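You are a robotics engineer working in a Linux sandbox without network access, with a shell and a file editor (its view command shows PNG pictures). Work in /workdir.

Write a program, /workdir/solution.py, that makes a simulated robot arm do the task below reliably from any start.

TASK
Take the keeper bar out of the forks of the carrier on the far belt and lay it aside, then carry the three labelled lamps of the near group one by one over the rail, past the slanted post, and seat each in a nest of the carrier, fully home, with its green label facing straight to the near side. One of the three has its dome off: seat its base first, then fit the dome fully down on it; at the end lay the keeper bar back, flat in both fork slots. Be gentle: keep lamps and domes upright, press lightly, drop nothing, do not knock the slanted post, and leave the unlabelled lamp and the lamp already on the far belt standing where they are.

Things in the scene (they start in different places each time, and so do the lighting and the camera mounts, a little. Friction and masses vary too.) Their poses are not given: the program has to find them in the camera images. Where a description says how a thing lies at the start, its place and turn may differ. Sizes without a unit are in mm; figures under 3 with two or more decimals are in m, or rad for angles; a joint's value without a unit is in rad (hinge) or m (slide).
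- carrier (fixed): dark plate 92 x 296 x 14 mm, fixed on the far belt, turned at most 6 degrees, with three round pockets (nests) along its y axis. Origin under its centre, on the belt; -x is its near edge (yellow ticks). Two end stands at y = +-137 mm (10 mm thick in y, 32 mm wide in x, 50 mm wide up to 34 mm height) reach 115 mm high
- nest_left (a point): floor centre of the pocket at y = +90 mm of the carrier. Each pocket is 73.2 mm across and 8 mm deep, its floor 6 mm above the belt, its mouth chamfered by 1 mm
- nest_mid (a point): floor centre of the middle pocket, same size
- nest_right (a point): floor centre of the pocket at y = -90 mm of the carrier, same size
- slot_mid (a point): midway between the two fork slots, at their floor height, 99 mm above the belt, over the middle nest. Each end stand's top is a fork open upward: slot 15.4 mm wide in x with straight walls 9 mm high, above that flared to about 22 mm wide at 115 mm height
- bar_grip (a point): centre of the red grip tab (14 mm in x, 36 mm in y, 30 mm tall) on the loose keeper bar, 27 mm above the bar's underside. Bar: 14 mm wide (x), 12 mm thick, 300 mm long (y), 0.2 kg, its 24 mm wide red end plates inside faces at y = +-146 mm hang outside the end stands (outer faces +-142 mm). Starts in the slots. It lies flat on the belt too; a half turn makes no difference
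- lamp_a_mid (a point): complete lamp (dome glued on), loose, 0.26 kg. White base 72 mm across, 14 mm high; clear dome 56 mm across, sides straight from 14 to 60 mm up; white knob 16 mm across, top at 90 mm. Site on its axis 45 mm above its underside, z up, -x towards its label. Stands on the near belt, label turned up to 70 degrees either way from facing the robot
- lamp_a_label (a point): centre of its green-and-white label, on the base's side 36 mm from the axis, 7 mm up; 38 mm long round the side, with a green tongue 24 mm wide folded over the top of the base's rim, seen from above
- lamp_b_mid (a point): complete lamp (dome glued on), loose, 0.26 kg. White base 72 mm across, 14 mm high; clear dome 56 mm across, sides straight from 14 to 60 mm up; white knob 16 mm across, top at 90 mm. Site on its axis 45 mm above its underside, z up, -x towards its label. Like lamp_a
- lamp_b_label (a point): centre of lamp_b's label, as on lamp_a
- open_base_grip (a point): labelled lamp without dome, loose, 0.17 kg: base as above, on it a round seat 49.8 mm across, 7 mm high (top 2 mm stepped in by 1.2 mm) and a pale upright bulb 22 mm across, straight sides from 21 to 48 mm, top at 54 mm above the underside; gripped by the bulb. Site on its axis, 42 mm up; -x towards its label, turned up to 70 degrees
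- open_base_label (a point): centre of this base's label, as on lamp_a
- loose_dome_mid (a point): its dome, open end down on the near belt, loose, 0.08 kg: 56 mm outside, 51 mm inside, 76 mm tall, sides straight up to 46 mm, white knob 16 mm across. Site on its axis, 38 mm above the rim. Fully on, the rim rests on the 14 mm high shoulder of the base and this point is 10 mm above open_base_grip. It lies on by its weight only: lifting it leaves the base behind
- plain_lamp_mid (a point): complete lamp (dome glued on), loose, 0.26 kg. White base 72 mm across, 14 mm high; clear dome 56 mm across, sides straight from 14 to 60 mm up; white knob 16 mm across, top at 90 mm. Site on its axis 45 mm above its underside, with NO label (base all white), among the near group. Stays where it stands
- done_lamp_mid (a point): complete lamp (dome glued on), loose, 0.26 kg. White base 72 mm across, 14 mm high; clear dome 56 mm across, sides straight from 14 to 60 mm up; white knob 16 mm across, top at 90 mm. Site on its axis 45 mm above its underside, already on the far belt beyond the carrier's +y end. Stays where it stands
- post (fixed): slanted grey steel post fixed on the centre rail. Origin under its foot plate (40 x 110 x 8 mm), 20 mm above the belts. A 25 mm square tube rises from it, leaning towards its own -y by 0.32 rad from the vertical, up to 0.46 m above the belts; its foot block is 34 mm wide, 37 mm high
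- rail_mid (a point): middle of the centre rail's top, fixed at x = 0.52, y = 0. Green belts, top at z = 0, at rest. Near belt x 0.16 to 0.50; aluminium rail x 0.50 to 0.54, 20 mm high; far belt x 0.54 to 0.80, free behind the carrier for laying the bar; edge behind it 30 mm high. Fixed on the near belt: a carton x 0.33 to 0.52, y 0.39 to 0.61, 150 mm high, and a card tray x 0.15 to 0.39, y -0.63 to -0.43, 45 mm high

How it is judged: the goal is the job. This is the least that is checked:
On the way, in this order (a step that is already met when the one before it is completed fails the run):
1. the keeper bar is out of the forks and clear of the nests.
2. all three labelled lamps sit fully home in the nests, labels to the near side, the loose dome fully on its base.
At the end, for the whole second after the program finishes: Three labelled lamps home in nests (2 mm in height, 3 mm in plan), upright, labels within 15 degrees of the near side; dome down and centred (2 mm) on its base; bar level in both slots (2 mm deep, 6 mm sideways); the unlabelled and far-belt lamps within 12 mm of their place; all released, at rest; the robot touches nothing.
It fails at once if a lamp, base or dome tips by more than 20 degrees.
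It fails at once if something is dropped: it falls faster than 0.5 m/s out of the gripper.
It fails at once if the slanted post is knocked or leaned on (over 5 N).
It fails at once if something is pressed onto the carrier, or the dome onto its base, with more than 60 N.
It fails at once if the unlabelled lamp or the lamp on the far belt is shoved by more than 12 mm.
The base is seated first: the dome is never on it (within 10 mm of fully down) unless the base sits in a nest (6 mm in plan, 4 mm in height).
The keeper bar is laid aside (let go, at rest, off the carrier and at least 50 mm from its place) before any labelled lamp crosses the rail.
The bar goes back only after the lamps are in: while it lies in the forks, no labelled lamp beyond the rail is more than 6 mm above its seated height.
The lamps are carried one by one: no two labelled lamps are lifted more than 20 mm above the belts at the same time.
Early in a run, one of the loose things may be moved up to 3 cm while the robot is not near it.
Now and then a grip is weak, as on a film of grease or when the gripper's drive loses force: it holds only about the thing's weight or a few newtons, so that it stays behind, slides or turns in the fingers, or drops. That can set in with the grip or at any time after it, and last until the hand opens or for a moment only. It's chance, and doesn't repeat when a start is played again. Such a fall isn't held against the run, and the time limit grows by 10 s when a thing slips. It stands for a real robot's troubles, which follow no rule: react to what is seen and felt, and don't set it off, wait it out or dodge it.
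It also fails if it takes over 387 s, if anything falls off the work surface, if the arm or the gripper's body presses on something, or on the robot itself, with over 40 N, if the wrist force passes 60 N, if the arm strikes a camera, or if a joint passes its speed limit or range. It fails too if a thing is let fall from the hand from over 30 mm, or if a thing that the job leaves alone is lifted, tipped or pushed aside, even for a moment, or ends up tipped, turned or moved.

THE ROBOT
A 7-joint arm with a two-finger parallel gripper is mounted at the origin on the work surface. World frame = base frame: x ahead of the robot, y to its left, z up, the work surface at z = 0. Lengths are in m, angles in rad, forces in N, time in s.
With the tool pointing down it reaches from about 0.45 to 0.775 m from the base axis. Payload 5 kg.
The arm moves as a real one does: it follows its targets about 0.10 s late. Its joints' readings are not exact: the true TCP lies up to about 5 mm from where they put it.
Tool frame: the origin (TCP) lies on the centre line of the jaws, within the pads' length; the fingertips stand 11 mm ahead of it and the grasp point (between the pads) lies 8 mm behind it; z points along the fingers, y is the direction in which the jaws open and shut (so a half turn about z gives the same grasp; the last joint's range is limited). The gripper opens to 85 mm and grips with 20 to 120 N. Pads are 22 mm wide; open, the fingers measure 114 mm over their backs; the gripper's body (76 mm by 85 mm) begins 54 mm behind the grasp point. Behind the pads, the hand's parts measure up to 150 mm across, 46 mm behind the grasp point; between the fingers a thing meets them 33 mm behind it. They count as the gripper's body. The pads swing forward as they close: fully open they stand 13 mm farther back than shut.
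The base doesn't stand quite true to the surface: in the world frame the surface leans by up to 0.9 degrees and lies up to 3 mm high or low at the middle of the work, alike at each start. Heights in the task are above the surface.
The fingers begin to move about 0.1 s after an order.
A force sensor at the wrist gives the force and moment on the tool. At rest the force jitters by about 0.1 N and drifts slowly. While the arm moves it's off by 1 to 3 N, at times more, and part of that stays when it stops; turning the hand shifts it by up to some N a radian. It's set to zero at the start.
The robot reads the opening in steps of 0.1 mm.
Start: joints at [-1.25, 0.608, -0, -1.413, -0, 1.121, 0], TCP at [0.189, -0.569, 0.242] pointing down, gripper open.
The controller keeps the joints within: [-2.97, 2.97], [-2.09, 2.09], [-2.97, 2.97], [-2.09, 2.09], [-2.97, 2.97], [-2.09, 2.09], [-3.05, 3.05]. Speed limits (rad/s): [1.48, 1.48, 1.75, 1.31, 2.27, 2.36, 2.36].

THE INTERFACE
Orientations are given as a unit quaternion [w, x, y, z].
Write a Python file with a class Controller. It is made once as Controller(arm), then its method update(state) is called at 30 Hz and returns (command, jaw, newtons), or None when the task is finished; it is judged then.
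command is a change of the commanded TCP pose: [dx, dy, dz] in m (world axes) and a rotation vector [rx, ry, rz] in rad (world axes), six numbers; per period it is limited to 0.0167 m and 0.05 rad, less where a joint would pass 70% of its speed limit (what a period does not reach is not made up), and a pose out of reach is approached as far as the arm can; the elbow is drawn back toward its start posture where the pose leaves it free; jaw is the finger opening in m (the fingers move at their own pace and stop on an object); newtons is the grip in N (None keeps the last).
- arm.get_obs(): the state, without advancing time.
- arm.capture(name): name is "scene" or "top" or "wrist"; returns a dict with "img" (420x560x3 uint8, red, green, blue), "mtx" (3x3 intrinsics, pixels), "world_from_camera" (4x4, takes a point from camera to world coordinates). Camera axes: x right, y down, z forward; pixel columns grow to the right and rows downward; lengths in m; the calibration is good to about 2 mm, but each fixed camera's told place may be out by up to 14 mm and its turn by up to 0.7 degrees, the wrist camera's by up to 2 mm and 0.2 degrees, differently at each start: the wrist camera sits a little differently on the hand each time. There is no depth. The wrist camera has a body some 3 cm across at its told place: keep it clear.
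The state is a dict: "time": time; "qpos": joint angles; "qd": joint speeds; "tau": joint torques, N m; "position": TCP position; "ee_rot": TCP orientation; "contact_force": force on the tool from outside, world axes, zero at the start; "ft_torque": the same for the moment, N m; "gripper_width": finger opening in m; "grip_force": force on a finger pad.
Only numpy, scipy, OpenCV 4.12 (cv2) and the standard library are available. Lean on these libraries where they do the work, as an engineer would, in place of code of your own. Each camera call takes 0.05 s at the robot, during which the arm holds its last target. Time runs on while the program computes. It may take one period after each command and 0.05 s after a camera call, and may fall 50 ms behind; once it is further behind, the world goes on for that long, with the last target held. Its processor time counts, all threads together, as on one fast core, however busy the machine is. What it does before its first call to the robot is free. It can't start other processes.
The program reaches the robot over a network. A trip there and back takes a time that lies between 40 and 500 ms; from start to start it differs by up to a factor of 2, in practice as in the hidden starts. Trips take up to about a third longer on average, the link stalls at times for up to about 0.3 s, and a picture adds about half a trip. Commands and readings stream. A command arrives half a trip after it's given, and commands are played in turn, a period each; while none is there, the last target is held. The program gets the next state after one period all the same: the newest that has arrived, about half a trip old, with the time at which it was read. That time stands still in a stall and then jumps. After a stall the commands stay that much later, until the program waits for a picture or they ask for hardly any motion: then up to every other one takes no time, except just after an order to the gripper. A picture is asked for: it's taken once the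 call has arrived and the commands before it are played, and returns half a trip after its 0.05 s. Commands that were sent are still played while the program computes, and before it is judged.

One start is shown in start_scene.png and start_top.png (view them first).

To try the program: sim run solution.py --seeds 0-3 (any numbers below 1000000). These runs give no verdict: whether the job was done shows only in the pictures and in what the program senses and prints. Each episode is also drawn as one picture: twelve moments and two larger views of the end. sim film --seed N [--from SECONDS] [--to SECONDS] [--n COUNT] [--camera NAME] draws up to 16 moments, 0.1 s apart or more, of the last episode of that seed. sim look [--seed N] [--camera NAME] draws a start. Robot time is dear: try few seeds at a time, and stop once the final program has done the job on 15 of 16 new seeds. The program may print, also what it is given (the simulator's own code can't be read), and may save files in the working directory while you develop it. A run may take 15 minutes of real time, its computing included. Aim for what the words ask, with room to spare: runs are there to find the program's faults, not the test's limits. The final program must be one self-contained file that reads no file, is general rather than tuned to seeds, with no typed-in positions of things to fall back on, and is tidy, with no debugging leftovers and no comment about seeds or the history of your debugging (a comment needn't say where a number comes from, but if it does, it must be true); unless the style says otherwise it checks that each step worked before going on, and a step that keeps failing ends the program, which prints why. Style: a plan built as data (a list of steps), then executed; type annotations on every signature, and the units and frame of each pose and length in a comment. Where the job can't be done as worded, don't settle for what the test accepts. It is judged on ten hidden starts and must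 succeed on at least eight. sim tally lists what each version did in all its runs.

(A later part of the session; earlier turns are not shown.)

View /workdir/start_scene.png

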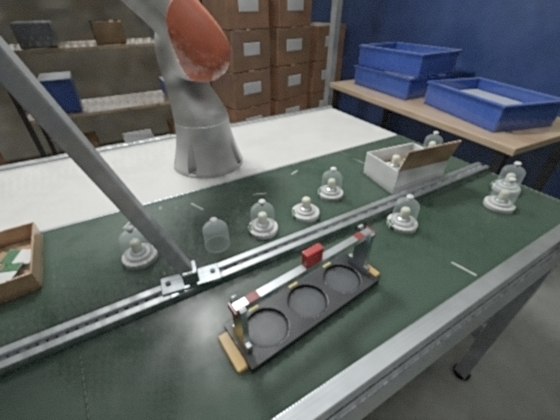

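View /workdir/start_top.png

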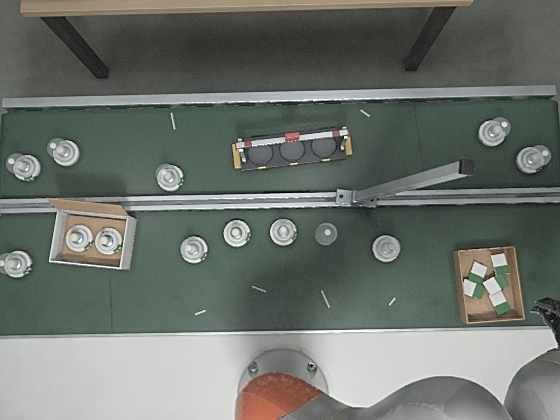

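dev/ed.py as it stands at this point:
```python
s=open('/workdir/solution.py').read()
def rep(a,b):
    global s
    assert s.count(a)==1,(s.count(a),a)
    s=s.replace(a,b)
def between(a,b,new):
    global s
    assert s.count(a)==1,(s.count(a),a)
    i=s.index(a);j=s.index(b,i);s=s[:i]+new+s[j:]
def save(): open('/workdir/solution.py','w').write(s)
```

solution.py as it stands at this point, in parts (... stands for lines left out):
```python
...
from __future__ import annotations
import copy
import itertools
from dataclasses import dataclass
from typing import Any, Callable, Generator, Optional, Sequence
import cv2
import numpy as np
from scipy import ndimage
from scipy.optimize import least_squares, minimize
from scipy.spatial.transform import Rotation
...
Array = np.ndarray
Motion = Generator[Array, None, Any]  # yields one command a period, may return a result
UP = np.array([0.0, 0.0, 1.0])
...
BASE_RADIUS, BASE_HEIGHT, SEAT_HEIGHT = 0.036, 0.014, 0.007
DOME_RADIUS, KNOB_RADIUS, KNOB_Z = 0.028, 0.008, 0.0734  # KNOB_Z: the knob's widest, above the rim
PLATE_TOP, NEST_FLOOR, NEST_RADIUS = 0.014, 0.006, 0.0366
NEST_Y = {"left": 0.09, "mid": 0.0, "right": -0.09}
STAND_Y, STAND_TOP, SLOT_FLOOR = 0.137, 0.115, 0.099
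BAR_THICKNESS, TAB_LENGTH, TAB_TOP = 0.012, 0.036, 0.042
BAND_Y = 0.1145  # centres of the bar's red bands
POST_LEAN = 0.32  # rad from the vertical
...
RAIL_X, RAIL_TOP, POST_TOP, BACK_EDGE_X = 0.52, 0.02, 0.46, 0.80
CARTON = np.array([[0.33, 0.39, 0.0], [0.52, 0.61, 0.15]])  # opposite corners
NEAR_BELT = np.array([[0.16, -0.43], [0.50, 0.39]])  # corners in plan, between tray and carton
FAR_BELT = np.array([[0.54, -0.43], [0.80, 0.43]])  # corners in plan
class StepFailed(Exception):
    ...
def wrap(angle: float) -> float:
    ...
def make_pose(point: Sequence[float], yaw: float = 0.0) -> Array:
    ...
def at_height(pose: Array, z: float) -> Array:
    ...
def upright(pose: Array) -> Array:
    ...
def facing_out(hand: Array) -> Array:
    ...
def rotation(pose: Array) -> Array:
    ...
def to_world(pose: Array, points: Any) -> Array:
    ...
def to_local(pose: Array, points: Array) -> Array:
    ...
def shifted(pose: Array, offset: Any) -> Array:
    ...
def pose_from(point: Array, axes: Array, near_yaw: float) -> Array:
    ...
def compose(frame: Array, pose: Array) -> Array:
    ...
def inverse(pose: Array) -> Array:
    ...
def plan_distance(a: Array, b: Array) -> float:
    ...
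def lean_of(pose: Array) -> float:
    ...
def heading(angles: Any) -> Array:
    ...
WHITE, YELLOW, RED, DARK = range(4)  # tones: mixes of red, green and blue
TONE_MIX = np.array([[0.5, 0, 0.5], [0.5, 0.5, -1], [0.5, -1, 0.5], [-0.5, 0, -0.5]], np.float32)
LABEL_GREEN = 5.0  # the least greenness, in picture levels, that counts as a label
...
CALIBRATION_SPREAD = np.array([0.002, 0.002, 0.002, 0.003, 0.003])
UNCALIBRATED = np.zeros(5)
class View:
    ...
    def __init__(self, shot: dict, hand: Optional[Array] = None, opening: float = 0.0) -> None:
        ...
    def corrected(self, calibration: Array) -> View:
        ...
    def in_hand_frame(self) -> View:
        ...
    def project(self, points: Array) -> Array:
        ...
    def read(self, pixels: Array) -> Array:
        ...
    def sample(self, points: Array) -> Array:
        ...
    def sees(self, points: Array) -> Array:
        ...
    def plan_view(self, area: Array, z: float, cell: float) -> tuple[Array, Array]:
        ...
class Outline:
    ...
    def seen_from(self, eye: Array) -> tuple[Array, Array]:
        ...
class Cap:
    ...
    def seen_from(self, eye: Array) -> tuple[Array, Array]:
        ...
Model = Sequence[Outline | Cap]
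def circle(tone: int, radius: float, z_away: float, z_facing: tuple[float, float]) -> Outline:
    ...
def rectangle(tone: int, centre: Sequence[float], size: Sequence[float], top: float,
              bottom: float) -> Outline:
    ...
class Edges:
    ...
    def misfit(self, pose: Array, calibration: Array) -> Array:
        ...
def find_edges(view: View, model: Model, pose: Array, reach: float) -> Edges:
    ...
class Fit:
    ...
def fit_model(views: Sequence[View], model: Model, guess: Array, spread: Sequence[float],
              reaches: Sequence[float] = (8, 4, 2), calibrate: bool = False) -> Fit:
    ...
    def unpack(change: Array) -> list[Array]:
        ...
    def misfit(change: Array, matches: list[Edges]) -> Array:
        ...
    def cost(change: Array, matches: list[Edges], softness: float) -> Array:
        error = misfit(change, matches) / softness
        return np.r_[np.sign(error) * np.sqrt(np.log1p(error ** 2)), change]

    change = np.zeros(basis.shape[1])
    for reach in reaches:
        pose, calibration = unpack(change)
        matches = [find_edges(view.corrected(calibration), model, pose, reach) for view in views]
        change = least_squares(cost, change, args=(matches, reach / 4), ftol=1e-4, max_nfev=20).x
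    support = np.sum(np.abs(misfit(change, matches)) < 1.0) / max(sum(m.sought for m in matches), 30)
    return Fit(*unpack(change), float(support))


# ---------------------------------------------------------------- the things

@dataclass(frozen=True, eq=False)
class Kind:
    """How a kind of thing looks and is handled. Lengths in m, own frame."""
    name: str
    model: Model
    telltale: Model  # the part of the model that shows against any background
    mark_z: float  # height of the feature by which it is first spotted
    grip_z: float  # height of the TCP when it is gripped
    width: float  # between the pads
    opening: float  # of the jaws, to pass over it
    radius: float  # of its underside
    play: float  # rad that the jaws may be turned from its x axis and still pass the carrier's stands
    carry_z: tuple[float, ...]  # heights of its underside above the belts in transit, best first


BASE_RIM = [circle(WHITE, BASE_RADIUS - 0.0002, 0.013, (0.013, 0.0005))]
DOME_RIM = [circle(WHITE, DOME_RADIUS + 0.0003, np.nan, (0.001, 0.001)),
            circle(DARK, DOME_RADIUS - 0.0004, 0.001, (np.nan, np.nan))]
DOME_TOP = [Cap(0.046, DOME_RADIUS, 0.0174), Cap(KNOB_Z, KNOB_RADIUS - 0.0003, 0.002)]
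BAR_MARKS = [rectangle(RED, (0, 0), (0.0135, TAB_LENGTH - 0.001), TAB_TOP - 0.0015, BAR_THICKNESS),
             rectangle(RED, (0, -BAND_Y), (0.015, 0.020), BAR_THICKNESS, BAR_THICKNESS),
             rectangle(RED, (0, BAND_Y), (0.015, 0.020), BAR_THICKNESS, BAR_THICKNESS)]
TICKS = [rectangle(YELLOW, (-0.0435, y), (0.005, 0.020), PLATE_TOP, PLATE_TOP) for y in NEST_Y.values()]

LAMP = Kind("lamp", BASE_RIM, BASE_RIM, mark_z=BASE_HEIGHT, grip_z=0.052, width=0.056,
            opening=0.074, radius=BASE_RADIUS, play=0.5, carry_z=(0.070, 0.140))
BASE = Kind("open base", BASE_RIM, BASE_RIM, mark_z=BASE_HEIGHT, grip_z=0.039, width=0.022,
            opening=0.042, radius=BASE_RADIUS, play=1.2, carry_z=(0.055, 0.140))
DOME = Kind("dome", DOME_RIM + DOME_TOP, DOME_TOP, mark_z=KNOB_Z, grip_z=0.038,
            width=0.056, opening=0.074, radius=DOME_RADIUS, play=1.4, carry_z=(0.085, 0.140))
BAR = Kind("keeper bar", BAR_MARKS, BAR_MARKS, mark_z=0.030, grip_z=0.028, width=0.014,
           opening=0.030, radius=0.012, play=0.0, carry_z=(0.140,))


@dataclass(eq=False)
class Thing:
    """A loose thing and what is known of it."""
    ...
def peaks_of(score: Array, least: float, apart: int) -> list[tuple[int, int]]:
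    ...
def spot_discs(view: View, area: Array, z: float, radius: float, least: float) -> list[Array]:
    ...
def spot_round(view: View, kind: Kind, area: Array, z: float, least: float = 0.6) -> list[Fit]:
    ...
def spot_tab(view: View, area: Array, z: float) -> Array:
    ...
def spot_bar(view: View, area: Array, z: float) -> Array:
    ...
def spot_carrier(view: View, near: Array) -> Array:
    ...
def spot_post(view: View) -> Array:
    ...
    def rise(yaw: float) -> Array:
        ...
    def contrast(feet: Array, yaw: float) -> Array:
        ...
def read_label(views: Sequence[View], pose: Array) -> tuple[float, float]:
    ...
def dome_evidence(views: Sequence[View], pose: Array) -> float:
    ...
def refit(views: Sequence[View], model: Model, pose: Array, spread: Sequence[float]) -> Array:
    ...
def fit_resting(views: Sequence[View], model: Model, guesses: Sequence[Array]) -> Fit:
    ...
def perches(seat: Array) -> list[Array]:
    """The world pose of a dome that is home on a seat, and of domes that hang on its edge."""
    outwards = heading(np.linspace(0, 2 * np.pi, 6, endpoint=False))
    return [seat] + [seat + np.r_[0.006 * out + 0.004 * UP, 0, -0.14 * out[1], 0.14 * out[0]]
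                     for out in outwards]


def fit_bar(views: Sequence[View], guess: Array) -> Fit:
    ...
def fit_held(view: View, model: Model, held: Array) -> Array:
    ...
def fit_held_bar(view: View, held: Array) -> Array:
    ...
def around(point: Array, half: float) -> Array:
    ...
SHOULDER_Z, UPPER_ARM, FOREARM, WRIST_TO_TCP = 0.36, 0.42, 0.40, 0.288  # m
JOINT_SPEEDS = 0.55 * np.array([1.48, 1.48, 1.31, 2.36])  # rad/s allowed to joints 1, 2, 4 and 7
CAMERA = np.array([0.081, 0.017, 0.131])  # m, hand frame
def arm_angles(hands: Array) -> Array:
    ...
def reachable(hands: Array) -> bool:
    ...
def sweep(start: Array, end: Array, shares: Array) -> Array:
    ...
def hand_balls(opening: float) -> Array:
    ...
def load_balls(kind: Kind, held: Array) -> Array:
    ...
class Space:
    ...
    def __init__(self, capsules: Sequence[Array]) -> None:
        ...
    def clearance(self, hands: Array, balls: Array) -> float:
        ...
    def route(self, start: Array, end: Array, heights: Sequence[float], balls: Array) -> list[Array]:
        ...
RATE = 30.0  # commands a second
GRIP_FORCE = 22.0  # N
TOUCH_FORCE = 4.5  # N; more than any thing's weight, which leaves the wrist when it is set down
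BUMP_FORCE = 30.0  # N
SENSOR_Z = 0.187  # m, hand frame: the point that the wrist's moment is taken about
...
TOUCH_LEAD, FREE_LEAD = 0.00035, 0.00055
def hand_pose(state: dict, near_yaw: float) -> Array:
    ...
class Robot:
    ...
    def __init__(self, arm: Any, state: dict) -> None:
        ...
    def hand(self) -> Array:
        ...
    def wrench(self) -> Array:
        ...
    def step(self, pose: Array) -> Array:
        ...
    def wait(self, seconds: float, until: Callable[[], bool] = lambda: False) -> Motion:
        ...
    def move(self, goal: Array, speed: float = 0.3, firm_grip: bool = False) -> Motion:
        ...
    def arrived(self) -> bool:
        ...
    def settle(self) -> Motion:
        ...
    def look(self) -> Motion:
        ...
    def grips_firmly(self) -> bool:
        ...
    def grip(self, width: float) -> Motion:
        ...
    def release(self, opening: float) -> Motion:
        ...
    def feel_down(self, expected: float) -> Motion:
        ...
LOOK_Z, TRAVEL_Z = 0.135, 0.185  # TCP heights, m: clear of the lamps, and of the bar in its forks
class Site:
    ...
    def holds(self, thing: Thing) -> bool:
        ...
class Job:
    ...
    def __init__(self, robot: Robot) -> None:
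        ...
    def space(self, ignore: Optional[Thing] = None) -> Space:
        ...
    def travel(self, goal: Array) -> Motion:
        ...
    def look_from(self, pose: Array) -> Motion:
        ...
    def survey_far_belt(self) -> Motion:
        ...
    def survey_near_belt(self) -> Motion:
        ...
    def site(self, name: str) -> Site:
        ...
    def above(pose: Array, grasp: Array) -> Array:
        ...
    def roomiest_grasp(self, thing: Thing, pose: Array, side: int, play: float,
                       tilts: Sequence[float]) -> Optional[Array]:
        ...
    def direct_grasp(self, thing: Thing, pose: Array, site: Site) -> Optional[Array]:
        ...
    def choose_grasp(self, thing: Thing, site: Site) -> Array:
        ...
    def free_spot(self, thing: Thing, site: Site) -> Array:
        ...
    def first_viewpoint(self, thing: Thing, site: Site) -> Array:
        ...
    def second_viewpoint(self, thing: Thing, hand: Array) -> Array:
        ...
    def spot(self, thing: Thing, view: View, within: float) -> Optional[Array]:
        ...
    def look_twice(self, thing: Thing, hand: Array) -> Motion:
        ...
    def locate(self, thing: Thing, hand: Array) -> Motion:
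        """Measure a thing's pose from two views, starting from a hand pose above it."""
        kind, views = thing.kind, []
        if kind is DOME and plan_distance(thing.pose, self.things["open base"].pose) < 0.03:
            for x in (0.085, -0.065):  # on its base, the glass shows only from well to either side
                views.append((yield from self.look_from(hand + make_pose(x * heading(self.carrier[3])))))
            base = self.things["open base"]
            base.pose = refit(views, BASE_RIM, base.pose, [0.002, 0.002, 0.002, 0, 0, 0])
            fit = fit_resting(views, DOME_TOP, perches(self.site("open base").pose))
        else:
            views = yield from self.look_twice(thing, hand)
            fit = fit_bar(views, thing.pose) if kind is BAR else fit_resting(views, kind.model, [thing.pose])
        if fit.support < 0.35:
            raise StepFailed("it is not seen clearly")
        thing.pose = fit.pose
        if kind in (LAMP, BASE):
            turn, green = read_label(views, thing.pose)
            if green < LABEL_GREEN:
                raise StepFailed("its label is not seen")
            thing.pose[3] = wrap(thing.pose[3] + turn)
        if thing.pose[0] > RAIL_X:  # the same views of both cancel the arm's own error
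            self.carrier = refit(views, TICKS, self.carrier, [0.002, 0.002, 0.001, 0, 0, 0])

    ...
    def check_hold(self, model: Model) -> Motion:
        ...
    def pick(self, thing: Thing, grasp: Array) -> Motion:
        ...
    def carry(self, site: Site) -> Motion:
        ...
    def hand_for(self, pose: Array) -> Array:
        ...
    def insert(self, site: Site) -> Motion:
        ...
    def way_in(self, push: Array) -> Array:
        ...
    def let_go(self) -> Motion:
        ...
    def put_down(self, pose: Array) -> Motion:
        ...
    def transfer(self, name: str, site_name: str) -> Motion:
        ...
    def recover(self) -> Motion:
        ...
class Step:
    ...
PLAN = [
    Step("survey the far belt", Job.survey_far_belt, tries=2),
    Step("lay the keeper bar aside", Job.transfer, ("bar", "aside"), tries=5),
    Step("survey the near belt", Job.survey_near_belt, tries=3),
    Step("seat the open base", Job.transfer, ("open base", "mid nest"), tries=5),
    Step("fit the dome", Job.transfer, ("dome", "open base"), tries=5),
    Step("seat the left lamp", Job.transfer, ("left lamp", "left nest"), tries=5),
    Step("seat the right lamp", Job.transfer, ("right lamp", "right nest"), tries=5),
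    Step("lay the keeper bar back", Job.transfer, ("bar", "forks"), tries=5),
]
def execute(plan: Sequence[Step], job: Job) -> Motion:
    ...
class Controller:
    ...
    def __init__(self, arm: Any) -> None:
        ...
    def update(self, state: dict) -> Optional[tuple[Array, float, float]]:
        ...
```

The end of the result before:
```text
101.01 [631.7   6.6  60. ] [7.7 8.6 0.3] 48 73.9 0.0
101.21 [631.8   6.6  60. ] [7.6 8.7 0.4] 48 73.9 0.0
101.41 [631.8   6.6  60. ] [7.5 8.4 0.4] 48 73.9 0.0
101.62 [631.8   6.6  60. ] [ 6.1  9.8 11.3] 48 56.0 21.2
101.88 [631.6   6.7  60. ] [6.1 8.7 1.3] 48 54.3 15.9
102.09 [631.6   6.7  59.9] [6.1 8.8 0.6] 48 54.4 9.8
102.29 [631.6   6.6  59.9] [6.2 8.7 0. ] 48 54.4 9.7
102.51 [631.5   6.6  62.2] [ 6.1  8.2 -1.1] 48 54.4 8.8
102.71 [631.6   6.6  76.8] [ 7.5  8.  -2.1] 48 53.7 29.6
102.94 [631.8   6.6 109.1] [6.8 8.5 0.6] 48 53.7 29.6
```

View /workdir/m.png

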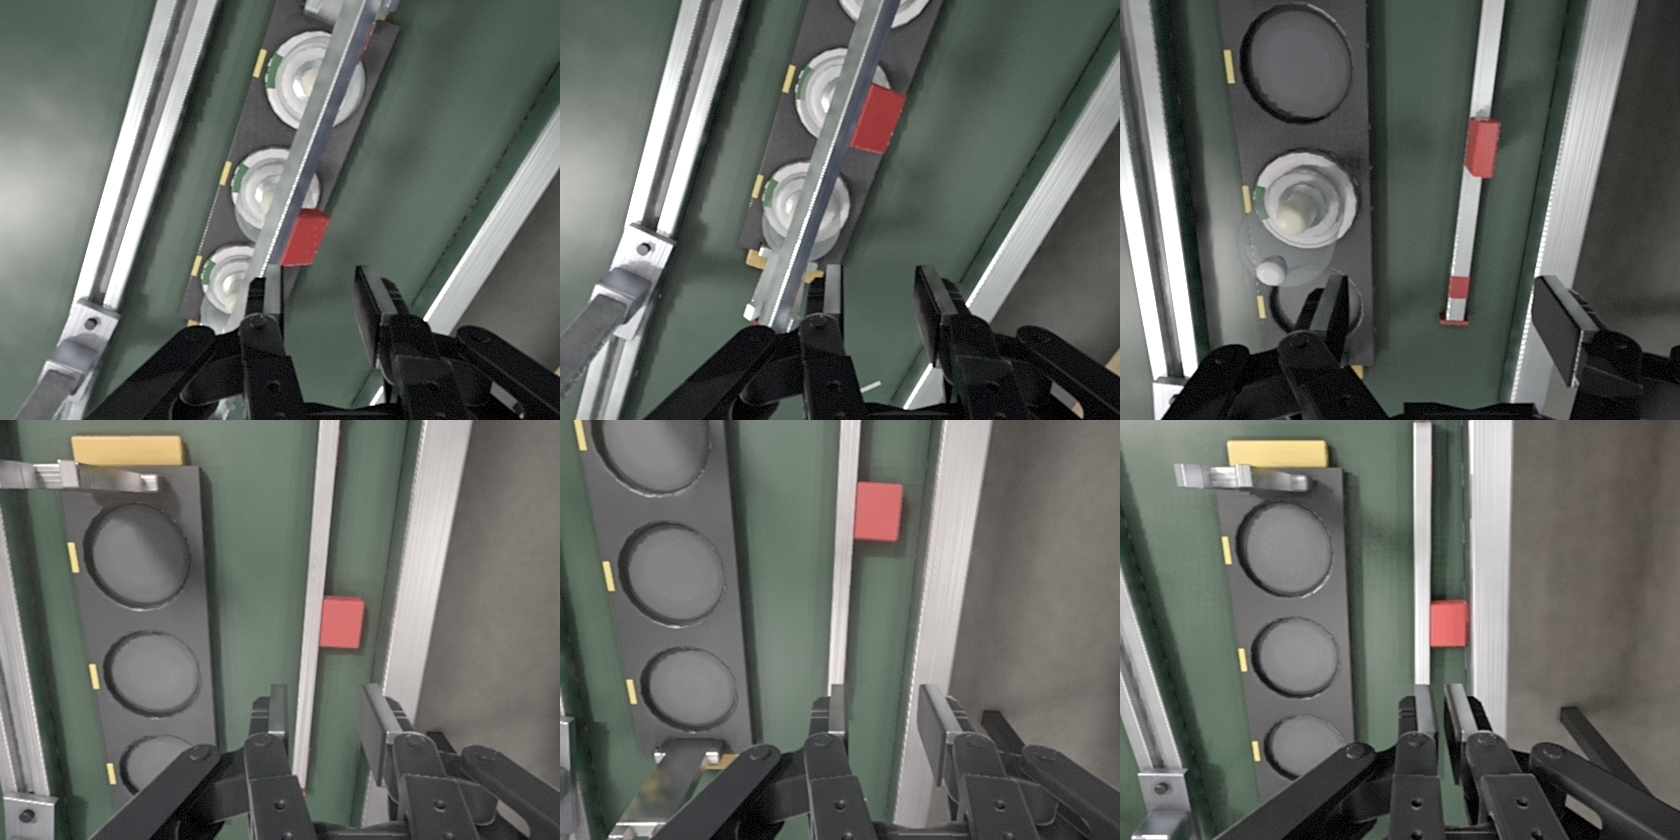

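```bash
cd /workdir/dev; python3 - <<'E'
from ed import *
rep("carry_z=(0.140,))","carry_z=(0.128,))")
rep("2 * np.pi, 6, endpoint","2 * np.pi, 12, endpoint")
rep('''        if fit.support < 0.35:
            raise StepFailed("it is not seen clearly")''','''        if fit.support < (0.5 if kind is BAR else 0.35):
            raise StepFailed("it is not seen clearly, or has fallen over")''')
save()
E
cd ..; wc solution.py; awk 'length>110{print FILENAME":"FNR": "length}' solution.py; sed -n '/^# -* reach and clearance/,$p' solution.py | head -330
```

```bash
cd /workdir; sed -n '/^# -* reach and clearance/,$p' solution.py | tail -n +331
```

```text
 1235  8055 64428 solution.py
solution.py:976: 111
solution.py:1006: 111
# ---------------------------------------------------------------- reach and clearance

SHOULDER_Z, UPPER_ARM, FOREARM, WRIST_TO_TCP = 0.36, 0.42, 0.40, 0.288  # m
JOINT_SPEEDS = 0.55 * np.array([1.48, 1.48, 1.31, 2.36])  # rad/s allowed to joints 1, 2, 4 and 7
CAMERA = np.array([0.081, 0.017, 0.131])  # m, hand frame


def arm_angles(hands: Array) -> Array:
    """Joints 1, 2, -4 and 7 (rad) for Nx6 hand poses, with the elbow straight up."""
    wrist = hands[:, :3] + WRIST_TO_TCP * Rotation.from_rotvec(hands[:, [4, 5, 5]] * [1, 1, 0]).apply(UP)
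    out, up = np.hypot(wrist[:, 0], wrist[:, 1]), wrist[:, 2] - SHOULDER_Z
    cosine = (out ** 2 + up ** 2 - UPPER_ARM ** 2 - FOREARM ** 2) / (2 * UPPER_ARM * FOREARM)
    elbow, turn = np.arccos(np.clip(cosine, -1, 1)), np.arctan2(wrist[:, 1], wrist[:, 0])
    return np.c_[turn, np.arctan2(out, up) - elbow / 2, elbow, turn - hands[:, 3]]


def reachable(hands: Array) -> bool:
    """Whether the arm can take all of Nx6 hand poses."""
    _, _, elbow, twist = arm_angles(hands).T
    return bool(np.all((elbow > 0.45) & (elbow < 2.07) & (np.abs(twist) < 2.85)))


def sweep(start: Array, end: Array, shares: Array) -> Array:
    """Hand poses at shares (0 to 1) of a move that swings about the base axis."""
    a, b = (np.r_[np.hypot(p[0], p[1]), np.arctan2(p[1], p[0]), p[2:]] for p in (start, end))
    polar = a + shares[:, None] * (b - a)
    return np.c_[polar[:, :1] * heading(polar[:, 1])[:, :2], polar[:, 2:]]


def hand_balls(opening: float) -> Array:
    """Balls (x, y, z, radius; m, hand frame) that cover the fingers, the camera and the wrist."""
    shut, pad = 1 - opening / 0.085, opening / 2  # the knuckles swing in and down as the jaws shut
    finger = np.array([[0, pad + 0.006, 0.002, 0.012], [0, pad + 0.008, 0.02, 0.014],
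                       [0, pad + 0.02, 0.034, 0.016], [0, 0.04, 0.08, 0.025], [0, 0.008, 0.12, 0.038],
                       [0, 0.056 - 0.011 * shut ** 2, 0.056 - 0.02 * shut, 0.019]])
    trunk = [[0, 0, 0.09, 0.038], [0, 0, 0.13, 0.04], [0, 0, 0.18, 0.05], [0, 0, 0.23, 0.065],
             [0, 0, WRIST_TO_TCP, 0.085], [0, 0, 0.37, 0.075]]
    return np.vstack([finger, finger * [1, -1, 1, 1], trunk, np.r_[CAMERA, 0.025]])


def load_balls(kind: Kind, held: Array) -> Array:
    """Balls (x, y, z, radius; m, hand frame) that cover the underside of a thing held at a pose."""
    size = 0.008
    ring = (kind.radius - size) * heading(np.linspace(0, 2 * np.pi, 24, endpoint=False))
    centres = to_world(held, np.vstack([ring, 0.4 * ring[::4]]) + size * UP)
    return np.c_[centres, np.full(len(centres), size)]


class Space:
    """The obstacles, and ways for the hand between them."""

    def __init__(self, capsules: Sequence[Array]) -> None:
        """Each capsule is its two end points and its radius with a margin; m, world."""
        table = np.array(capsules)
        self.starts, self.spans, self.radii = table[:, :3], table[:, 3:6] - table[:, :3], table[:, 6]

    def clearance(self, hands: Array, balls: Array) -> float:
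        """The least gap (m) that balls in the hand frame leave at Nx6 hand poses; -1 out of reach."""
        if not reachable(hands):
            return -1.0
        centres = np.array([to_world(hand, balls[:, :3]) for hand in hands])
        offsets = centres[:, :, None] - self.starts
        along = np.clip(np.sum(offsets * self.spans, axis=-1) / np.sum(self.spans ** 2, axis=-1), 0, 1)
        gaps = np.linalg.norm(offsets - along[..., None] * self.spans, axis=-1) - self.radii
        carton = np.linalg.norm(centres - np.clip(centres, *CARTON), axis=-1) - 0.002
        return float(np.min(np.minimum(gaps.min(axis=-1), carton) - balls[:, 3]))

    def route(self, start: Array, end: Array, heights: Sequence[float], balls: Array) -> list[Array]:
        """Hand poses from start to end, crossing at the first of heights (m) that leaves a way."""
        bearings = np.arctan2([start[1], end[1]], [start[0], end[0]])
        yaws = (start[3], (start[3] + end[3]) / 2, end[3])
        detours = [[], [make_pose(end[:3] - [0.07, 0, 0], end[3])]]
        for radius, yaw in itertools.product((0.42, 0.47, 0.52, 0.56), yaws):
            ring = [make_pose(radius * heading(b), yaw) for b in np.linspace(*bearings, 3)]
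            detours += [[via] for via in ring] + [[ring[0], ring[2]]]
            detours.append([make_pose([radius, 0, 0], yaw)])
        detours.sort(key=lambda vias: sum(
            max(plan_distance(a, b), 0.15 * abs(a[3] - b[3])) + 0.05
            for a, b in itertools.pairwise([start, *vias, end])))
        tilt = compose(inverse(upright(end)), end)
        for z, vias in itertools.product(heights, detours):
            way = [at_height(pose, z) for pose in (start, *(compose(via, tilt) for via in vias), end)]
            if all(self.clearance(sweep(a, b, np.linspace(0, 1, 25)), balls) > 0
                   for a, b in itertools.pairwise(way)):
                return way + [end]
        raise StepFailed("there is no clear way for the hand")


# ---------------------------------------------------------------- the robot

RATE = 30.0  # commands a second
GRIP_FORCE = 22.0  # N
TOUCH_FORCE = 4.5  # N; more than any thing's weight, which leaves the wrist when it is set down
BUMP_FORCE = 30.0  # N
SENSOR_Z = 0.187  # m, hand frame: the point that the wrist's moment is taken about
# The arm is stiff (some 50 N/mm) and its readings come late, so a push is bounded by keeping the
# target just ahead of the last reading: by this much (m) where a touch is expected, and elsewhere.
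TOUCH_LEAD, FREE_LEAD = 0.00035, 0.00055


def hand_pose(state: dict, near_yaw: float) -> Array:
    """The hand's world pose in a state, its yaw within pi of near_yaw (rad)."""
    axes = Rotation.from_quat(np.roll(state["ee_rot"], -1)).as_matrix() * [1, -1, -1]
    return pose_from(np.array(state["position"]), axes, near_yaw)


class Robot:
    """Motion, gripping and pictures. Its generator methods yield one command a period."""

    def __init__(self, arm: Any, state: dict) -> None:
        self.arm, self.state = arm, state
        self.calibration = UNCALIBRATED
        self.target = hand_pose(state, 0.0)  # commanded hand pose, world
        self.jaw = float(state["gripper_width"])  # commanded opening, m
        self.least_width = 0.0  # m; a smaller opening means that the held thing is gone

    def hand(self) -> Array:
        """The hand's pose as last read, world."""
        return hand_pose(self.state, self.target[3])

    def wrench(self) -> Array:
        """Force (N) and moment about the sensor (N m) on the hand as last read, world axes."""
        return np.r_[self.state["contact_force"], self.state["ft_torque"]]

    def step(self, pose: Array) -> Array:
        """The command that takes the target to a hand pose."""
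        if self.state["gripper_width"] < self.least_width:
            raise StepFailed("it slipped out of the fingers")
        last, self.target = self.target, pose
        turn = Rotation.from_matrix(rotation(pose) @ rotation(last).T).as_rotvec()
        return np.r_[pose[:3] - last[:3], turn]

    def wait(self, seconds: float, until: Callable[[], bool] = lambda: False) -> Motion:
        """Hold still for a time, or until a condition holds."""
        for _ in range(round(seconds * RATE)):
            if until():
                return
            yield self.step(self.target)

    def move(self, goal: Array, speed: float = 0.3, firm_grip: bool = False) -> Motion:
        """Move smoothly to a hand pose, at a top speed in m/s.

        Fails if something is struck or, with firm_grip, as soon as the grip sags.
        """
        start, force = self.target, self.wrench()[:3]
        rates = np.abs(np.diff(arm_angles(sweep(start, goal, np.linspace(0, 1, 11))), axis=0)) * 10
        length, turn = np.linalg.norm(goal[:3] - start[:3]), np.linalg.norm(goal[3:] - start[3:])
        cruise = max(length / speed, turn / 1.3, np.max(rates / JOINT_SPEEDS))  # s at top speed
        count = int(np.ceil(RATE * max(np.pi / 2 * cruise, np.sqrt(6 * length), np.sqrt(turn))))
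        for pose in sweep(start, goal, (1 - np.cos(np.linspace(0, np.pi, count + 1)[1:])) / 2):
            if np.linalg.norm(self.wrench()[:3]) > max(BUMP_FORCE, np.linalg.norm(force) + 10):
                raise StepFailed("the hand met something on its way")
            if firm_grip and not self.grips_firmly():
                raise StepFailed("the grip is weak")
            yield self.step(pose)

    def arrived(self) -> bool:
        """Whether the last reading shows the hand at rest at its target."""
        return bool(np.linalg.norm(self.state["position"] - self.target[:3]) < 0.0003
                    and np.abs(self.state["qd"]).max() < 0.02)

    def settle(self) -> Motion:
        """Wait for the hand to come to rest, and make up any motion that it has lost."""
        for _ in range(3):
            yield from self.wait(1.5, self.arrived)
            if np.linalg.norm(self.state["position"] - self.target[:3]) < 0.0005:
                return
            goal, self.target = self.target, self.hand()
            yield from self.move(goal, speed=0.05)
        raise StepFailed("the hand does not reach its target")

    def look(self) -> Motion:
        """Return a wrist view, taken at rest."""
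        yield from self.wait(0.3)
        shot = self.arm.capture("wrist")
        self.state = self.arm.get_obs()
        return View(shot, self.hand(), self.state["gripper_width"]).corrected(self.calibration)

    def grips_firmly(self) -> bool:
        """Whether the pads press with about the force that was ordered."""
        return self.state["grip_force"] > 0.6 * GRIP_FORCE

    def grip(self, width: float) -> Motion:
        """Close on a thing of a width (m), and check that it is held firmly."""
        self.jaw = width - 0.008
        yield from self.wait(2.0, self.grips_firmly)
        yield from self.wait(0.1)
        if abs(self.state["gripper_width"] - width) > 0.004:
            raise StepFailed("the fingers did not close on it")
        if not self.grips_firmly():
            raise StepFailed("the grip is weak")
        self.least_width = width - 0.005

    def release(self, opening: float) -> Motion:
        """Open the jaws to an opening (m)."""
        self.jaw, self.least_width = opening, 0.0
        yield from self.wait(3.0, lambda: self.state["gripper_width"] > opening - 0.003)
        if self.state["gripper_width"] <= opening - 0.003:
            raise StepFailed("the fingers do not open")

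    def feel_down(self, expected: float) -> Motion:
        """Creep down until something is touched, which is expected at a TCP height (m, world).

        Returns the change in wrench at the touch, or None if there is none by well below that height.
        """
        yield from self.settle()
        readings = []
        for _ in range(4):
            readings.append(self.wrench())
            yield self.step(self.target)
        rest = np.mean(readings, axis=0)
        for _ in range(round(45 * RATE)):
            push, z = self.wrench() - rest, self.state["position"][2]
            if np.linalg.norm(push[:3]) > TOUCH_FORCE:
                yield self.step(at_height(self.target, z))
                return push
            if z < expected - (0.005 if self.grips_firmly() else 0.0015):  # a weak grip feels no touch
                return None
            lead = TOUCH_LEAD if z < expected + 0.002 else FREE_LEAD
            z = np.clip(z - lead, self.target[2] - 0.003 / RATE, self.target[2])
            yield self.step(at_height(self.target, z))
        raise StepFailed("the hand does not come down")


# ---------------------------------------------------------------- the job

LOOK_Z, TRAVEL_Z = 0.135, 0.185  # TCP heights, m: clear of the lamps, and of the bar in its forks


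@dataclass(frozen=True)
class Site:
    """Where a thing is to go. Lengths in m."""
    pose: Array  # the thing's pose there, world
    depth: float = 0.0  # how far above that pose it can first touch
    slack: tuple[float, float, float] = (0.002, 0.002, 0.0025)  # allowed error, along that pose's axes
    side: int = 1  # +1 or -1: the side, along that pose's y, that the camera is best on
    datum: Optional[tuple[Model, Array]] = None  # something beside it to aim by, and its world pose

    def holds(self, thing: Thing) -> bool:
        """Whether a thing was last seen lying here as it should."""
        error = compose(inverse(self.pose), thing.pose)
        turn = 0.0 if thing.kind is DOME else abs(wrap(error[3]))
        return bool(np.all(np.abs(error[:3]) < self.slack) and turn < 0.17 and lean_of(error) < 0.03)


class Job:
    """What is known of the scene, and the skills that the plan's steps name."""

    def __init__(self, robot: Robot) -> None:
        self.robot = robot
        self.things: dict[str, Thing] = {}
        self.post: Optional[Array] = None  # ends of its axis, m, world
        self.carrier: Optional[Array] = None  # pose, world
        self.load: Optional[Thing] = None  # the thing between the fingers
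        self.held = np.zeros(6)  # its pose, hand frame

    # -- getting about

    def space(self, ignore: Optional[Thing] = None) -> Space:
        """The obstacles as last seen, without one thing."""
        capsules = [np.r_[self.post.ravel(), 0.032]]
        for x, y in itertools.product((-0.012, 0, 0.012), (-STAND_Y, STAND_Y)):
            capsules.append(np.r_[to_world(self.carrier, [[x, y, 0], [x, y, STAND_TOP]]).ravel(), 0.009])
        for thing in self.things.values():
            if thing is ignore:
                continue
            if thing.kind is BAR:
                parts = [([0, -0.14, 0.006], [0, 0.14, 0.006], 0.016), ([0, 0, 0], [0, 0, 0.025], 0.024)]
            else:
                parts = [([0, 0, 0], [0, 0, thing.kind.grip_z + 0.01], thing.kind.width / 2 + 0.006)]
            capsules += [np.r_[to_world(thing.pose, [a, b]).ravel(), radius] for a, b, radius in parts]
        return Space(capsules)

    def travel(self, goal: Array) -> Motion:
        """Take the empty hand to a pose."""
        start, space, balls = self.robot.target, self.space(), hand_balls(self.robot.jaw)
        balls[balls[:, 2] < 0.03, 3] += 0.008  # extra room for the fingertips
        way = [goal]
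        if space.clearance(sweep(start, goal, np.linspace(0, 1, 40)), balls) <= 0:
            way = space.route(start, goal, [max(start[2], goal[2]), TRAVEL_Z], balls)
        for pose in way:
            yield from self.robot.move(pose)

    def look_from(self, pose: Array) -> Motion:
        """Return a wrist view with the empty hand at a pose."""
        yield from self.travel(pose)
        return (yield from self.robot.look())

    # -- surveying

    def survey_far_belt(self) -> Motion:
        """Find the post, the carrier, the bar and the far lamp, and calibrate the wrist camera."""
        top = View(self.robot.arm.capture("top"))
        rough_bar = spot_bar(top, FAR_BELT, SLOT_FLOOR)
        self.post, self.carrier = spot_post(top), at_height(rough_bar, 0.0)
        self.things, self.robot.calibration = {"bar": Thing(BAR, rough_bar)}, UNCALIBRATED
        views = []
        for x, y, z, yaw in ((-0.05, 0.02, 0.23, -1.57), (-0.04, 0.0, 0.18, -1.57),
                             (-0.085, 0.0, 0.18, 0.0), (-0.01, 0.02, 0.23, 1.57),
                             (0.0, 0.0, 0.175, 1.57)):  # hand poses, carrier frame
            views.append((yield from self.look_from(compose(self.carrier, make_pose([x, y, z], yaw)))))
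            if len(views) == 1:
                self.carrier = spot_carrier(views[0], rough_bar)
        fit = fit_model(views, TICKS, self.carrier, [0.01, 0.01, 0.005, 0.03, 0.01, 0],
                        (10, 6, 4, 2), calibrate=True)
        if fit.support < 0.4:
            raise StepFailed("the carrier's ticks are not seen clearly")
        self.carrier, self.robot.calibration = fit.pose, fit.calibration
        self.things["bar"] = Thing(BAR, self.site("forks").pose, self.site("aside").pose)
        top.eye[:2] += self.carrier[:2] - rough_bar[:2]
        self.post = spot_post(top)
        for index, centre in enumerate(spot_discs(top, FAR_BELT, BASE_HEIGHT, BASE_RADIUS, 0.6)):
            if plan_distance(centre, self.carrier) > STAND_Y + BASE_RADIUS:
                self.things[f"far lamp {index}"] = Thing(LAMP, make_pose(centre * [1, 1, 0]))

    def survey_near_belt(self) -> Motion:
        """Find and tell apart the five things of the near group, looking from the labels' side."""
        self.robot.jaw, views = 0.085, []
        for bearing in np.linspace(-0.66, 0.66, 5):
            pose = make_pose(0.43 * heading(bearing) + 0.2 * UP, bearing + 2.7)
            views.append((yield from self.look_from(pose)))
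        bases: list[Array] = []
        sightings = [fit for view in views for fit in spot_round(view, BASE, NEAR_BELT, 0.0)]
        for sighting in sorted(sightings, key=lambda fit: -fit.support):
            if all(plan_distance(sighting.pose, base) > 0.05 for base in bases):
                fit = fit_model(views, BASE_RIM, sighting.pose, [0.005, 0.005, 0.005, 0, 0, 0], (4, 2))
                if fit.support > 0.5 and abs(fit.pose[2]) < 0.015:
                    bases.append(fit.pose)
        domes = [fit for view in views for fit in spot_round(view, DOME, NEAR_BELT, 0.0)
                 if all(plan_distance(fit.pose, base) > 0.055 for base in bases)]
```

```text
        if len(bases) != 4 or not domes:
            raise StepFailed(f"saw {len(bases)} of 4 bases, and the dome {len(domes)} times")
        glass = np.array([dome_evidence(views, pose) for pose in bases])
        yaws, green = np.array([read_label(views, pose) for pose in bases]).T
        bare, plain = glass.argmin(), green.argmin()
        if np.sort(glass)[1] < glass[bare] + 0.2:
            raise StepFailed("cannot tell which lamp has no dome")
        if bare == plain or np.sort(green)[1] < max(1.7 * green[plain], LABEL_GREEN):
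            raise StepFailed("cannot tell which lamp has no label")
        right, left = sorted({0, 1, 2, 3} - {bare, plain}, key=lambda index: bases[index][1])
        for name, kind, index in (("open base", BASE, bare), ("plain lamp", LAMP, plain),
                                  ("left lamp", LAMP, left), ("right lamp", LAMP, right)):
            self.things[name] = Thing(kind, make_pose(bases[index], yaws[index]))
        self.things["dome"] = Thing(DOME, max(domes, key=lambda fit: fit.support).pose)

    # -- finding one thing and a grasp for it

    def site(self, name: str) -> Site:
        """The site of a name used in the plan."""
        if name == "aside":
            pose = shifted(self.carrier, [0.115, NEST_Y["left"] / 2, 0])  # knuckles between two lamps
            pose[0] = min(pose[0], BACK_EDGE_X - 0.037)
            return Site(pose, slack=(0.012, 0.015, 0.008))
        if name == "forks":
            return Site(shifted(self.carrier, SLOT_FLOOR * UP), 0.010, slack=(0.003, 0.005, 0.0035),
                        datum=(TICKS, self.carrier))
        if name == "open base":
            base = self.things[name].pose
            return Site(np.r_[to_world(base, BASE_HEIGHT * UP), self.carrier[3:]], SEAT_HEIGHT,
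                        datum=(BASE_RIM, base))
        y = NEST_Y[name.removesuffix(" nest")]
        return Site(shifted(self.carrier, [0, y, NEST_FLOOR]), PLATE_TOP - NEST_FLOOR,
                    side=-1 if y > 0 else 1, datum=(TICKS, self.carrier))

    @staticmethod
    def above(pose: Array, grasp: Array) -> Array:
        """The hand pose, up a thing's axis from a grasp on it, from which it is looked at."""
        z = min(LOOK_Z + max(pose[2], 0.0), TRAVEL_Z)
        return grasp + make_pose(rotation(pose)[:, 2] * (z - grasp[2]))

    def roomiest_grasp(self, thing: Thing, pose: Array, side: int, play: float,
                       tilts: Sequence[float]) -> Optional[Array]:
        """The best hand pose on a thing if it were at a pose, or None if there is no room.

        The jaws are within play (rad) of its x axis, and the hand is tilted about them by one of
        tilts (rad). Other things being equal, the camera is on the given side (+-1, along its y).
        """
        space, balls, options = self.space(ignore=thing), hand_balls(thing.kind.opening), []
        for sign, twist, tilt in itertools.product((1, -1), np.unique(np.linspace(-play, play, 9)), tilts):
            level = compose(pose, make_pose(thing.kind.grip_z * UP, sign * np.pi / 2 + twist))
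            grasp = facing_out(compose(level, np.r_[np.zeros(5), tilt]))
            gap = space.clearance(sweep(grasp, self.above(pose, grasp), np.linspace(0, 1, 5)), balls)
            if gap > 0.001:
                merit = min(gap, 0.012) - 0.006 * abs(twist) - 0.04 * abs(tilt) + 0.002 * sign * side
                options.append((merit, grasp))
        return max(options, key=lambda option: option[0])[1] if options else None

    def direct_grasp(self, thing: Thing, pose: Array, site: Site) -> Optional[Array]:
        """A hand pose on a thing at a pose with which it can go straight to a site, if there is one."""
        return self.roomiest_grasp(thing, pose, site.side, thing.kind.play, [0.0])

    def choose_grasp(self, thing: Thing, site: Site) -> Array:
        """A hand pose on a thing: one that suits a site, or else any that there is room for."""
        grasp = self.direct_grasp(thing, thing.pose, site)
        if grasp is None and thing.kind is not BAR:
            grasp = self.roomiest_grasp(thing, thing.pose, site.side, 1.4, np.linspace(-0.2, 0.2, 5))
        if grasp is None:
            raise StepFailed("there is no room to grip it")
        return grasp

    def free_spot(self, thing: Thing, site: Site) -> Array:
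        """The nearest pose on the near belt to move a cramped thing to, for a direct grasp there."""
        grip = compose(inverse(thing.pose), self.choose_grasp(thing, site))
        space, balls = self.space(ignore=thing), hand_balls(thing.kind.opening)
        spots = [make_pose(radius * heading(bearing) + thing.rest[2] * UP, yaw)
                 for radius in (0.435, 0.46, 0.485) for bearing in np.linspace(-0.8, 0.7, 31)
                 for yaw in (thing.pose[3], 0.0)]
        for spot in sorted(spots, key=lambda spot: plan_distance(spot, thing.pose)):
            room = min(plan_distance(spot, other.pose) for other in self.things.values() if other is not thing)
            if (spot[0] < NEAR_BELT[1, 0] - 0.045 and room > 0.085 and plan_distance(spot, thing.pose) > 0.015
                    and space.clearance(facing_out(compose(spot, grip))[None], balls) > 0.004
                    and self.direct_grasp(thing, spot, site) is not None):
                return spot
        raise StepFailed("there is no free spot to grip it from")

    def first_viewpoint(self, thing: Thing, site: Site) -> Array:
        """The hand pose over a thing's likely grasp or, if there seems to be none, higher up."""
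        try:
            return self.above(thing.pose, self.choose_grasp(thing, site))
        except StepFailed:
            return facing_out(make_pose(at_height(thing.pose, TRAVEL_Z), self.robot.target[3]))

    def second_viewpoint(self, thing: Thing, hand: Array) -> Array:
        """A free hand pose beside one, with the camera over the thing's label side if it can be."""
        overhead = to_world(thing.pose, [-0.02, 0, 0]) - to_world(hand, CAMERA)
        sideways = 0.05 * heading(thing.pose[3] + np.array([2, 1, 3, 0]) * np.pi / 2)
        space, balls = self.space(), hand_balls(self.robot.jaw)
        for shift, rise in itertools.product([overhead, 0.6 * overhead, *sideways], (0, 0.02, 0.04)):
            pose = hand + make_pose([shift[0], shift[1], rise])
            if space.clearance(pose[None], balls) > 0.008:
                return pose
        return hand + make_pose(0.04 * UP)

    def spot(self, thing: Thing, view: View, within: float) -> Optional[Array]:
        """Rough pose of a thing in a view, if it is within a distance (m) of where it should be."""
        area, z = around(thing.pose, within), thing.pose[2]
        if thing.kind is BAR:
            return spot_bar(view, area, z)
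        others = [other.pose for other in self.things.values() if other is not thing and other.kind is not BAR]
        poses = [fit.pose for fit in spot_round(view, thing.kind, area, z, least=0.4)
                 if all(plan_distance(fit.pose, other) > 0.045 for other in others)]
        if thing.kind is not DOME:  # an empty nest is a pale disc too, but has no label
            poses = [pose for pose in poses if read_label([view], pose)[1] > LABEL_GREEN] or poses
        if not poses:
            return None
        return make_pose(min(poses, key=lambda pose: plan_distance(pose, thing.pose)), thing.pose[3])

    def look_twice(self, thing: Thing, hand: Array) -> Motion:
        """Spot a thing from a hand pose, or else from higher up, and return two views of it."""
        for rise, within in ((0.0, 0.08), (0.08, 0.2)):
            first = yield from self.look_from(hand + make_pose(rise * UP))
            pose = self.spot(thing, first, within)
            if pose is not None:
                thing.pose = pose
                return [first, (yield from self.look_from(self.second_viewpoint(thing, hand)))]
        raise StepFailed("it is not in sight, or has fallen over")

    def locate(self, thing: Thing, hand: Array) -> Motion:
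        """Measure a thing's pose from two views, starting from a hand pose above it."""
        kind, views = thing.kind, []
        if kind is DOME and plan_distance(thing.pose, self.things["open base"].pose) < 0.03:
            for x in (0.085, -0.065):  # on its base, the glass shows only from well to either side
                views.append((yield from self.look_from(hand + make_pose(x * heading(self.carrier[3])))))
            base = self.things["open base"]
            base.pose = refit(views, BASE_RIM, base.pose, [0.002, 0.002, 0.002, 0, 0, 0])
            fit = fit_resting(views, DOME_TOP, perches(self.site("open base").pose))
        else:
            views = yield from self.look_twice(thing, hand)
            fit = fit_bar(views, thing.pose) if kind is BAR else fit_resting(views, kind.model, [thing.pose])
        if fit.support < (0.5 if kind is BAR else 0.35):
            raise StepFailed("it is not seen clearly, or has fallen over")
        thing.pose = fit.pose
        if kind in (LAMP, BASE):
            turn, green = read_label(views, thing.pose)
            if green < LABEL_GREEN:
                raise StepFailed("its label is not seen")
            thing.pose[3] = wrap(thing.pose[3] + turn)
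        if thing.pose[0] > RAIL_X:  # the same views of both cancel the arm's own error
            self.carrier = refit(views, TICKS, self.carrier, [0.002, 0.002, 0.001, 0, 0, 0])

    # -- moving one thing

    def check_hold(self, model: Model) -> Motion:
        """Measure the held thing's pose in the hand by a model of it, and return the view."""
        view = yield from self.robot.look()
        if self.load.kind is BAR:
            self.held = fit_held_bar(view, self.held)
        else:
            self.held = fit_held(view, model, self.held)
        return view

    def pick(self, thing: Thing, grasp: Array) -> Motion:
        """Grip a thing with the hand at a pose, lift it, and check that it hangs as it was gripped."""
        robot, kind = self.robot, thing.kind
        yield from self.travel(self.above(thing.pose, grasp))
        yield from robot.move(grasp, speed=0.12)
        yield from robot.settle()
        yield from robot.grip(kind.width)
        gripped = compose(inverse(grasp), thing.pose)
        gripped[3] = -np.copysign(np.pi / 2, grasp[3]) if kind is DOME else wrap(gripped[3])
        self.load, self.held = thing, gripped
        lifted = at_height(upright(compose(grasp, gripped)), max(kind.carry_z[0], thing.pose[2] + 0.03))
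        yield from robot.move(grasp + make_pose(0.01 * UP), speed=0.025, firm_grip=True)
        yield from robot.move(self.hand_for(lifted), speed=0.12, firm_grip=True)
        yield from self.check_hold(kind.model)
        if gripped[2] - self.held[2] > 0.004 or not robot.grips_firmly():
            raise StepFailed("it is slipping in the fingers")

    def carry(self, site: Site) -> Motion:
        """Take the held thing to above a site, as low as is clear."""
        robot, kind = self.robot, self.load.kind
        heights = [z - self.held[2] for z in kind.carry_z]
        over = facing_out(at_height(self.hand_for(site.pose), heights[0]))
        if plan_distance(robot.target, over) > 0.005 or abs(robot.target[3] - over[3]) > 0.1:
            balls = np.vstack([hand_balls(kind.width), load_balls(kind, self.held)])
            for pose in self.space(ignore=self.load).route(robot.target, over, heights, balls):
                yield from robot.move(pose)
        yield from self.check_hold(kind.telltale)

    def hand_for(self, pose: Array) -> Array:
        """The hand pose that puts the held thing at a pose."""
        hand = compose(pose, inverse(self.held))
        hand[3] = self.robot.target[3] + wrap(hand[3] - self.robot.target[3])
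        return hand

    def insert(self, site: Site) -> Motion:
        """Lower the held thing until it is home, stepping off any edge that it lands on."""
        robot, kind, aim = self.robot, self.load.kind, site.pose.copy()
        home = self.hand_for(aim)
        yield from robot.move(at_height(home, min(robot.target[2], home[2] + site.depth + 0.004)), speed=0.1)
        view = yield from self.check_hold(kind.telltale)
        if site.datum is not None:
            model, pose = site.datum
            aim[:2] += refit([view], model, pose, [0.0015, 0.0015, 0, 0, 0, 0])[:2] - pose[:2]
        z = min(robot.target[2], self.hand_for(aim)[2] + max(site.depth + 0.002, 0.003))
        for _ in range(7):
            home = self.hand_for(aim)
            yield from robot.move(at_height(home, z))
            push = yield from robot.feel_down(home[2])
            if robot.target[2] - home[2] > 0.0025:
                yield from self.check_hold(kind.telltale)
            if push is None or robot.target[2] - self.hand_for(aim)[2] < 0.003 or not site.depth:
                return
            aim[:2] += 0.0007 * self.way_in(push)
            yield from robot.move(robot.target + make_pose(0.0007 * UP))
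            z = robot.target[2]
        raise StepFailed("it does not go fully home")

    def way_in(self, push: Array) -> Array:
        """The unit vector in plan that leads the held thing off an edge, from the wrench felt there."""
        force = push[:3]
        if np.linalg.norm(force[:2]) > 0.6 * force[2]:
            way = force[:2]
        else:
            moment = push[3:] - np.cross((self.held[2] - SENSOR_Z) * UP, force)  # about its underside
            contact = np.array([-moment[1], moment[0]])
            way = contact if self.load.kind is DOME else -contact
        return way / max(np.linalg.norm(way), 1e-9)

    def let_go(self) -> Motion:
        """Open the hand and draw it straight up, clear of the thing."""
        robot, thing = self.robot, self.load
        thing.pose, self.load = compose(robot.hand(), self.held), None
        yield from robot.release(thing.kind.opening)
        yield from robot.move(self.above(thing.pose, robot.target), speed=0.15)

    def put_down(self, pose: Array) -> Motion:
        """Set the held thing down at a pose."""
        site = Site(pose)
        yield from self.carry(site)
        yield from self.insert(site)
        yield from self.let_go()

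    def transfer(self, name: str, site_name: str) -> Motion:
        """Take a thing to a site, unless it lies there already, and check that it is there."""
        thing = self.things[name]
        self.robot.jaw = thing.kind.opening
        yield from self.locate(thing, self.first_viewpoint(thing, self.site(site_name)))
        site = self.site(site_name)
        if site.holds(thing):
            return
        if thing.rest is None:
            thing.rest = upright(thing.pose)
        if self.direct_grasp(thing, thing.pose, site) is None:
            thing.rest = self.free_spot(thing, site)
            yield from self.pick(thing, self.choose_grasp(thing, site))
            yield from self.put_down(thing.rest)
            yield from self.locate(thing, self.robot.target)
            if self.direct_grasp(thing, thing.pose, site) is None:
                raise StepFailed("there is still no room for a grip that suits the carrier")
        yield from self.pick(thing, self.choose_grasp(thing, site))
        yield from self.carry(site)
        if lean_of(self.held) > 0.09:
            raise StepFailed("it hangs askew in the fingers")
        yield from self.insert(site)
        yield from self.let_go()
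        yield from self.locate(thing, self.robot.target)
        if not self.site(site_name).holds(thing):
            raise StepFailed("it does not lie as it should")

    def recover(self) -> Motion:
        """After a failure, put down what is still held and leave the hand open and clear."""
        robot, thing = self.robot, self.load
        if thing is not None and robot.state["gripper_width"] >= robot.least_width:
            just_lifted = plan_distance(robot.target, self.hand_for(thing.pose)) < 0.003
            yield from self.put_down(thing.pose if just_lifted and lean_of(thing.pose) < 0.04 else thing.rest)
            return
        if thing is not None:
            fallen, self.load = compose(robot.hand(), self.held), None
            in_forks = thing.kind is BAR and abs(to_local(self.carrier, fallen[:3])[0]) < 0.015
            thing.pose = make_pose([*fallen[:2], SLOT_FLOOR if in_forks else NEST_FLOOR], wrap(fallen[3]))
        yield from robot.release(min(robot.jaw + 0.026, 0.085))
        yield from robot.move(at_height(robot.target, max(robot.target[2], TRAVEL_Z)), speed=0.15)


# ---------------------------------------------------------------- the plan

@dataclass(frozen=True)
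class Step:
    """A skill of Job, what it is applied to, and how often it may be tried."""
    title: str
    skill: Callable[..., Motion]
    arguments: tuple[str, ...] = ()
    tries: int = 1


PLAN = [
    Step("survey the far belt", Job.survey_far_belt, tries=2),
    Step("lay the keeper bar aside", Job.transfer, ("bar", "aside"), tries=5),
    Step("survey the near belt", Job.survey_near_belt, tries=3),
    Step("seat the open base", Job.transfer, ("open base", "mid nest"), tries=5),
    Step("fit the dome", Job.transfer, ("dome", "open base"), tries=5),
    Step("seat the left lamp", Job.transfer, ("left lamp", "left nest"), tries=5),
    Step("seat the right lamp", Job.transfer, ("right lamp", "right nest"), tries=5),
    Step("lay the keeper bar back", Job.transfer, ("bar", "forks"), tries=5),
]


def execute(plan: Sequence[Step], job: Job) -> Motion:
    """Run the steps in turn, trying each again if it fails; stop at one that keeps failing."""
    for step in plan:
        for attempt in range(step.tries):
            try:
                if attempt:
                    yield from job.recover()
                yield from step.skill(job, *step.arguments)
            except StepFailed as failure:
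                print(f"{job.robot.state['time']:5.1f} s  {step.title}: failed, {failure}")
            else:
                print(f"{job.robot.state['time']:5.1f} s  {step.title}: done")
                break
        else:
            print(f"Stopping: could not {step.title} in {step.tries} tries, for the reasons above.")
            return


class Controller:
    """Plays the plan, one command a period."""

    def __init__(self, arm: Any) -> None:
        self.robot = Robot(arm, arm.get_obs())
        self.commands = execute(PLAN, Job(self.robot))

    def update(self, state: dict) -> Optional[tuple[Array, float, float]]:
        """The next change of pose (m, rad; world axes), jaw opening (m) and grip (N); None when done."""
        self.robot.state = state
        command = next(self.commands, None)
        return None if command is None else (command, self.robot.jaw, GRIP_FORCE)
```

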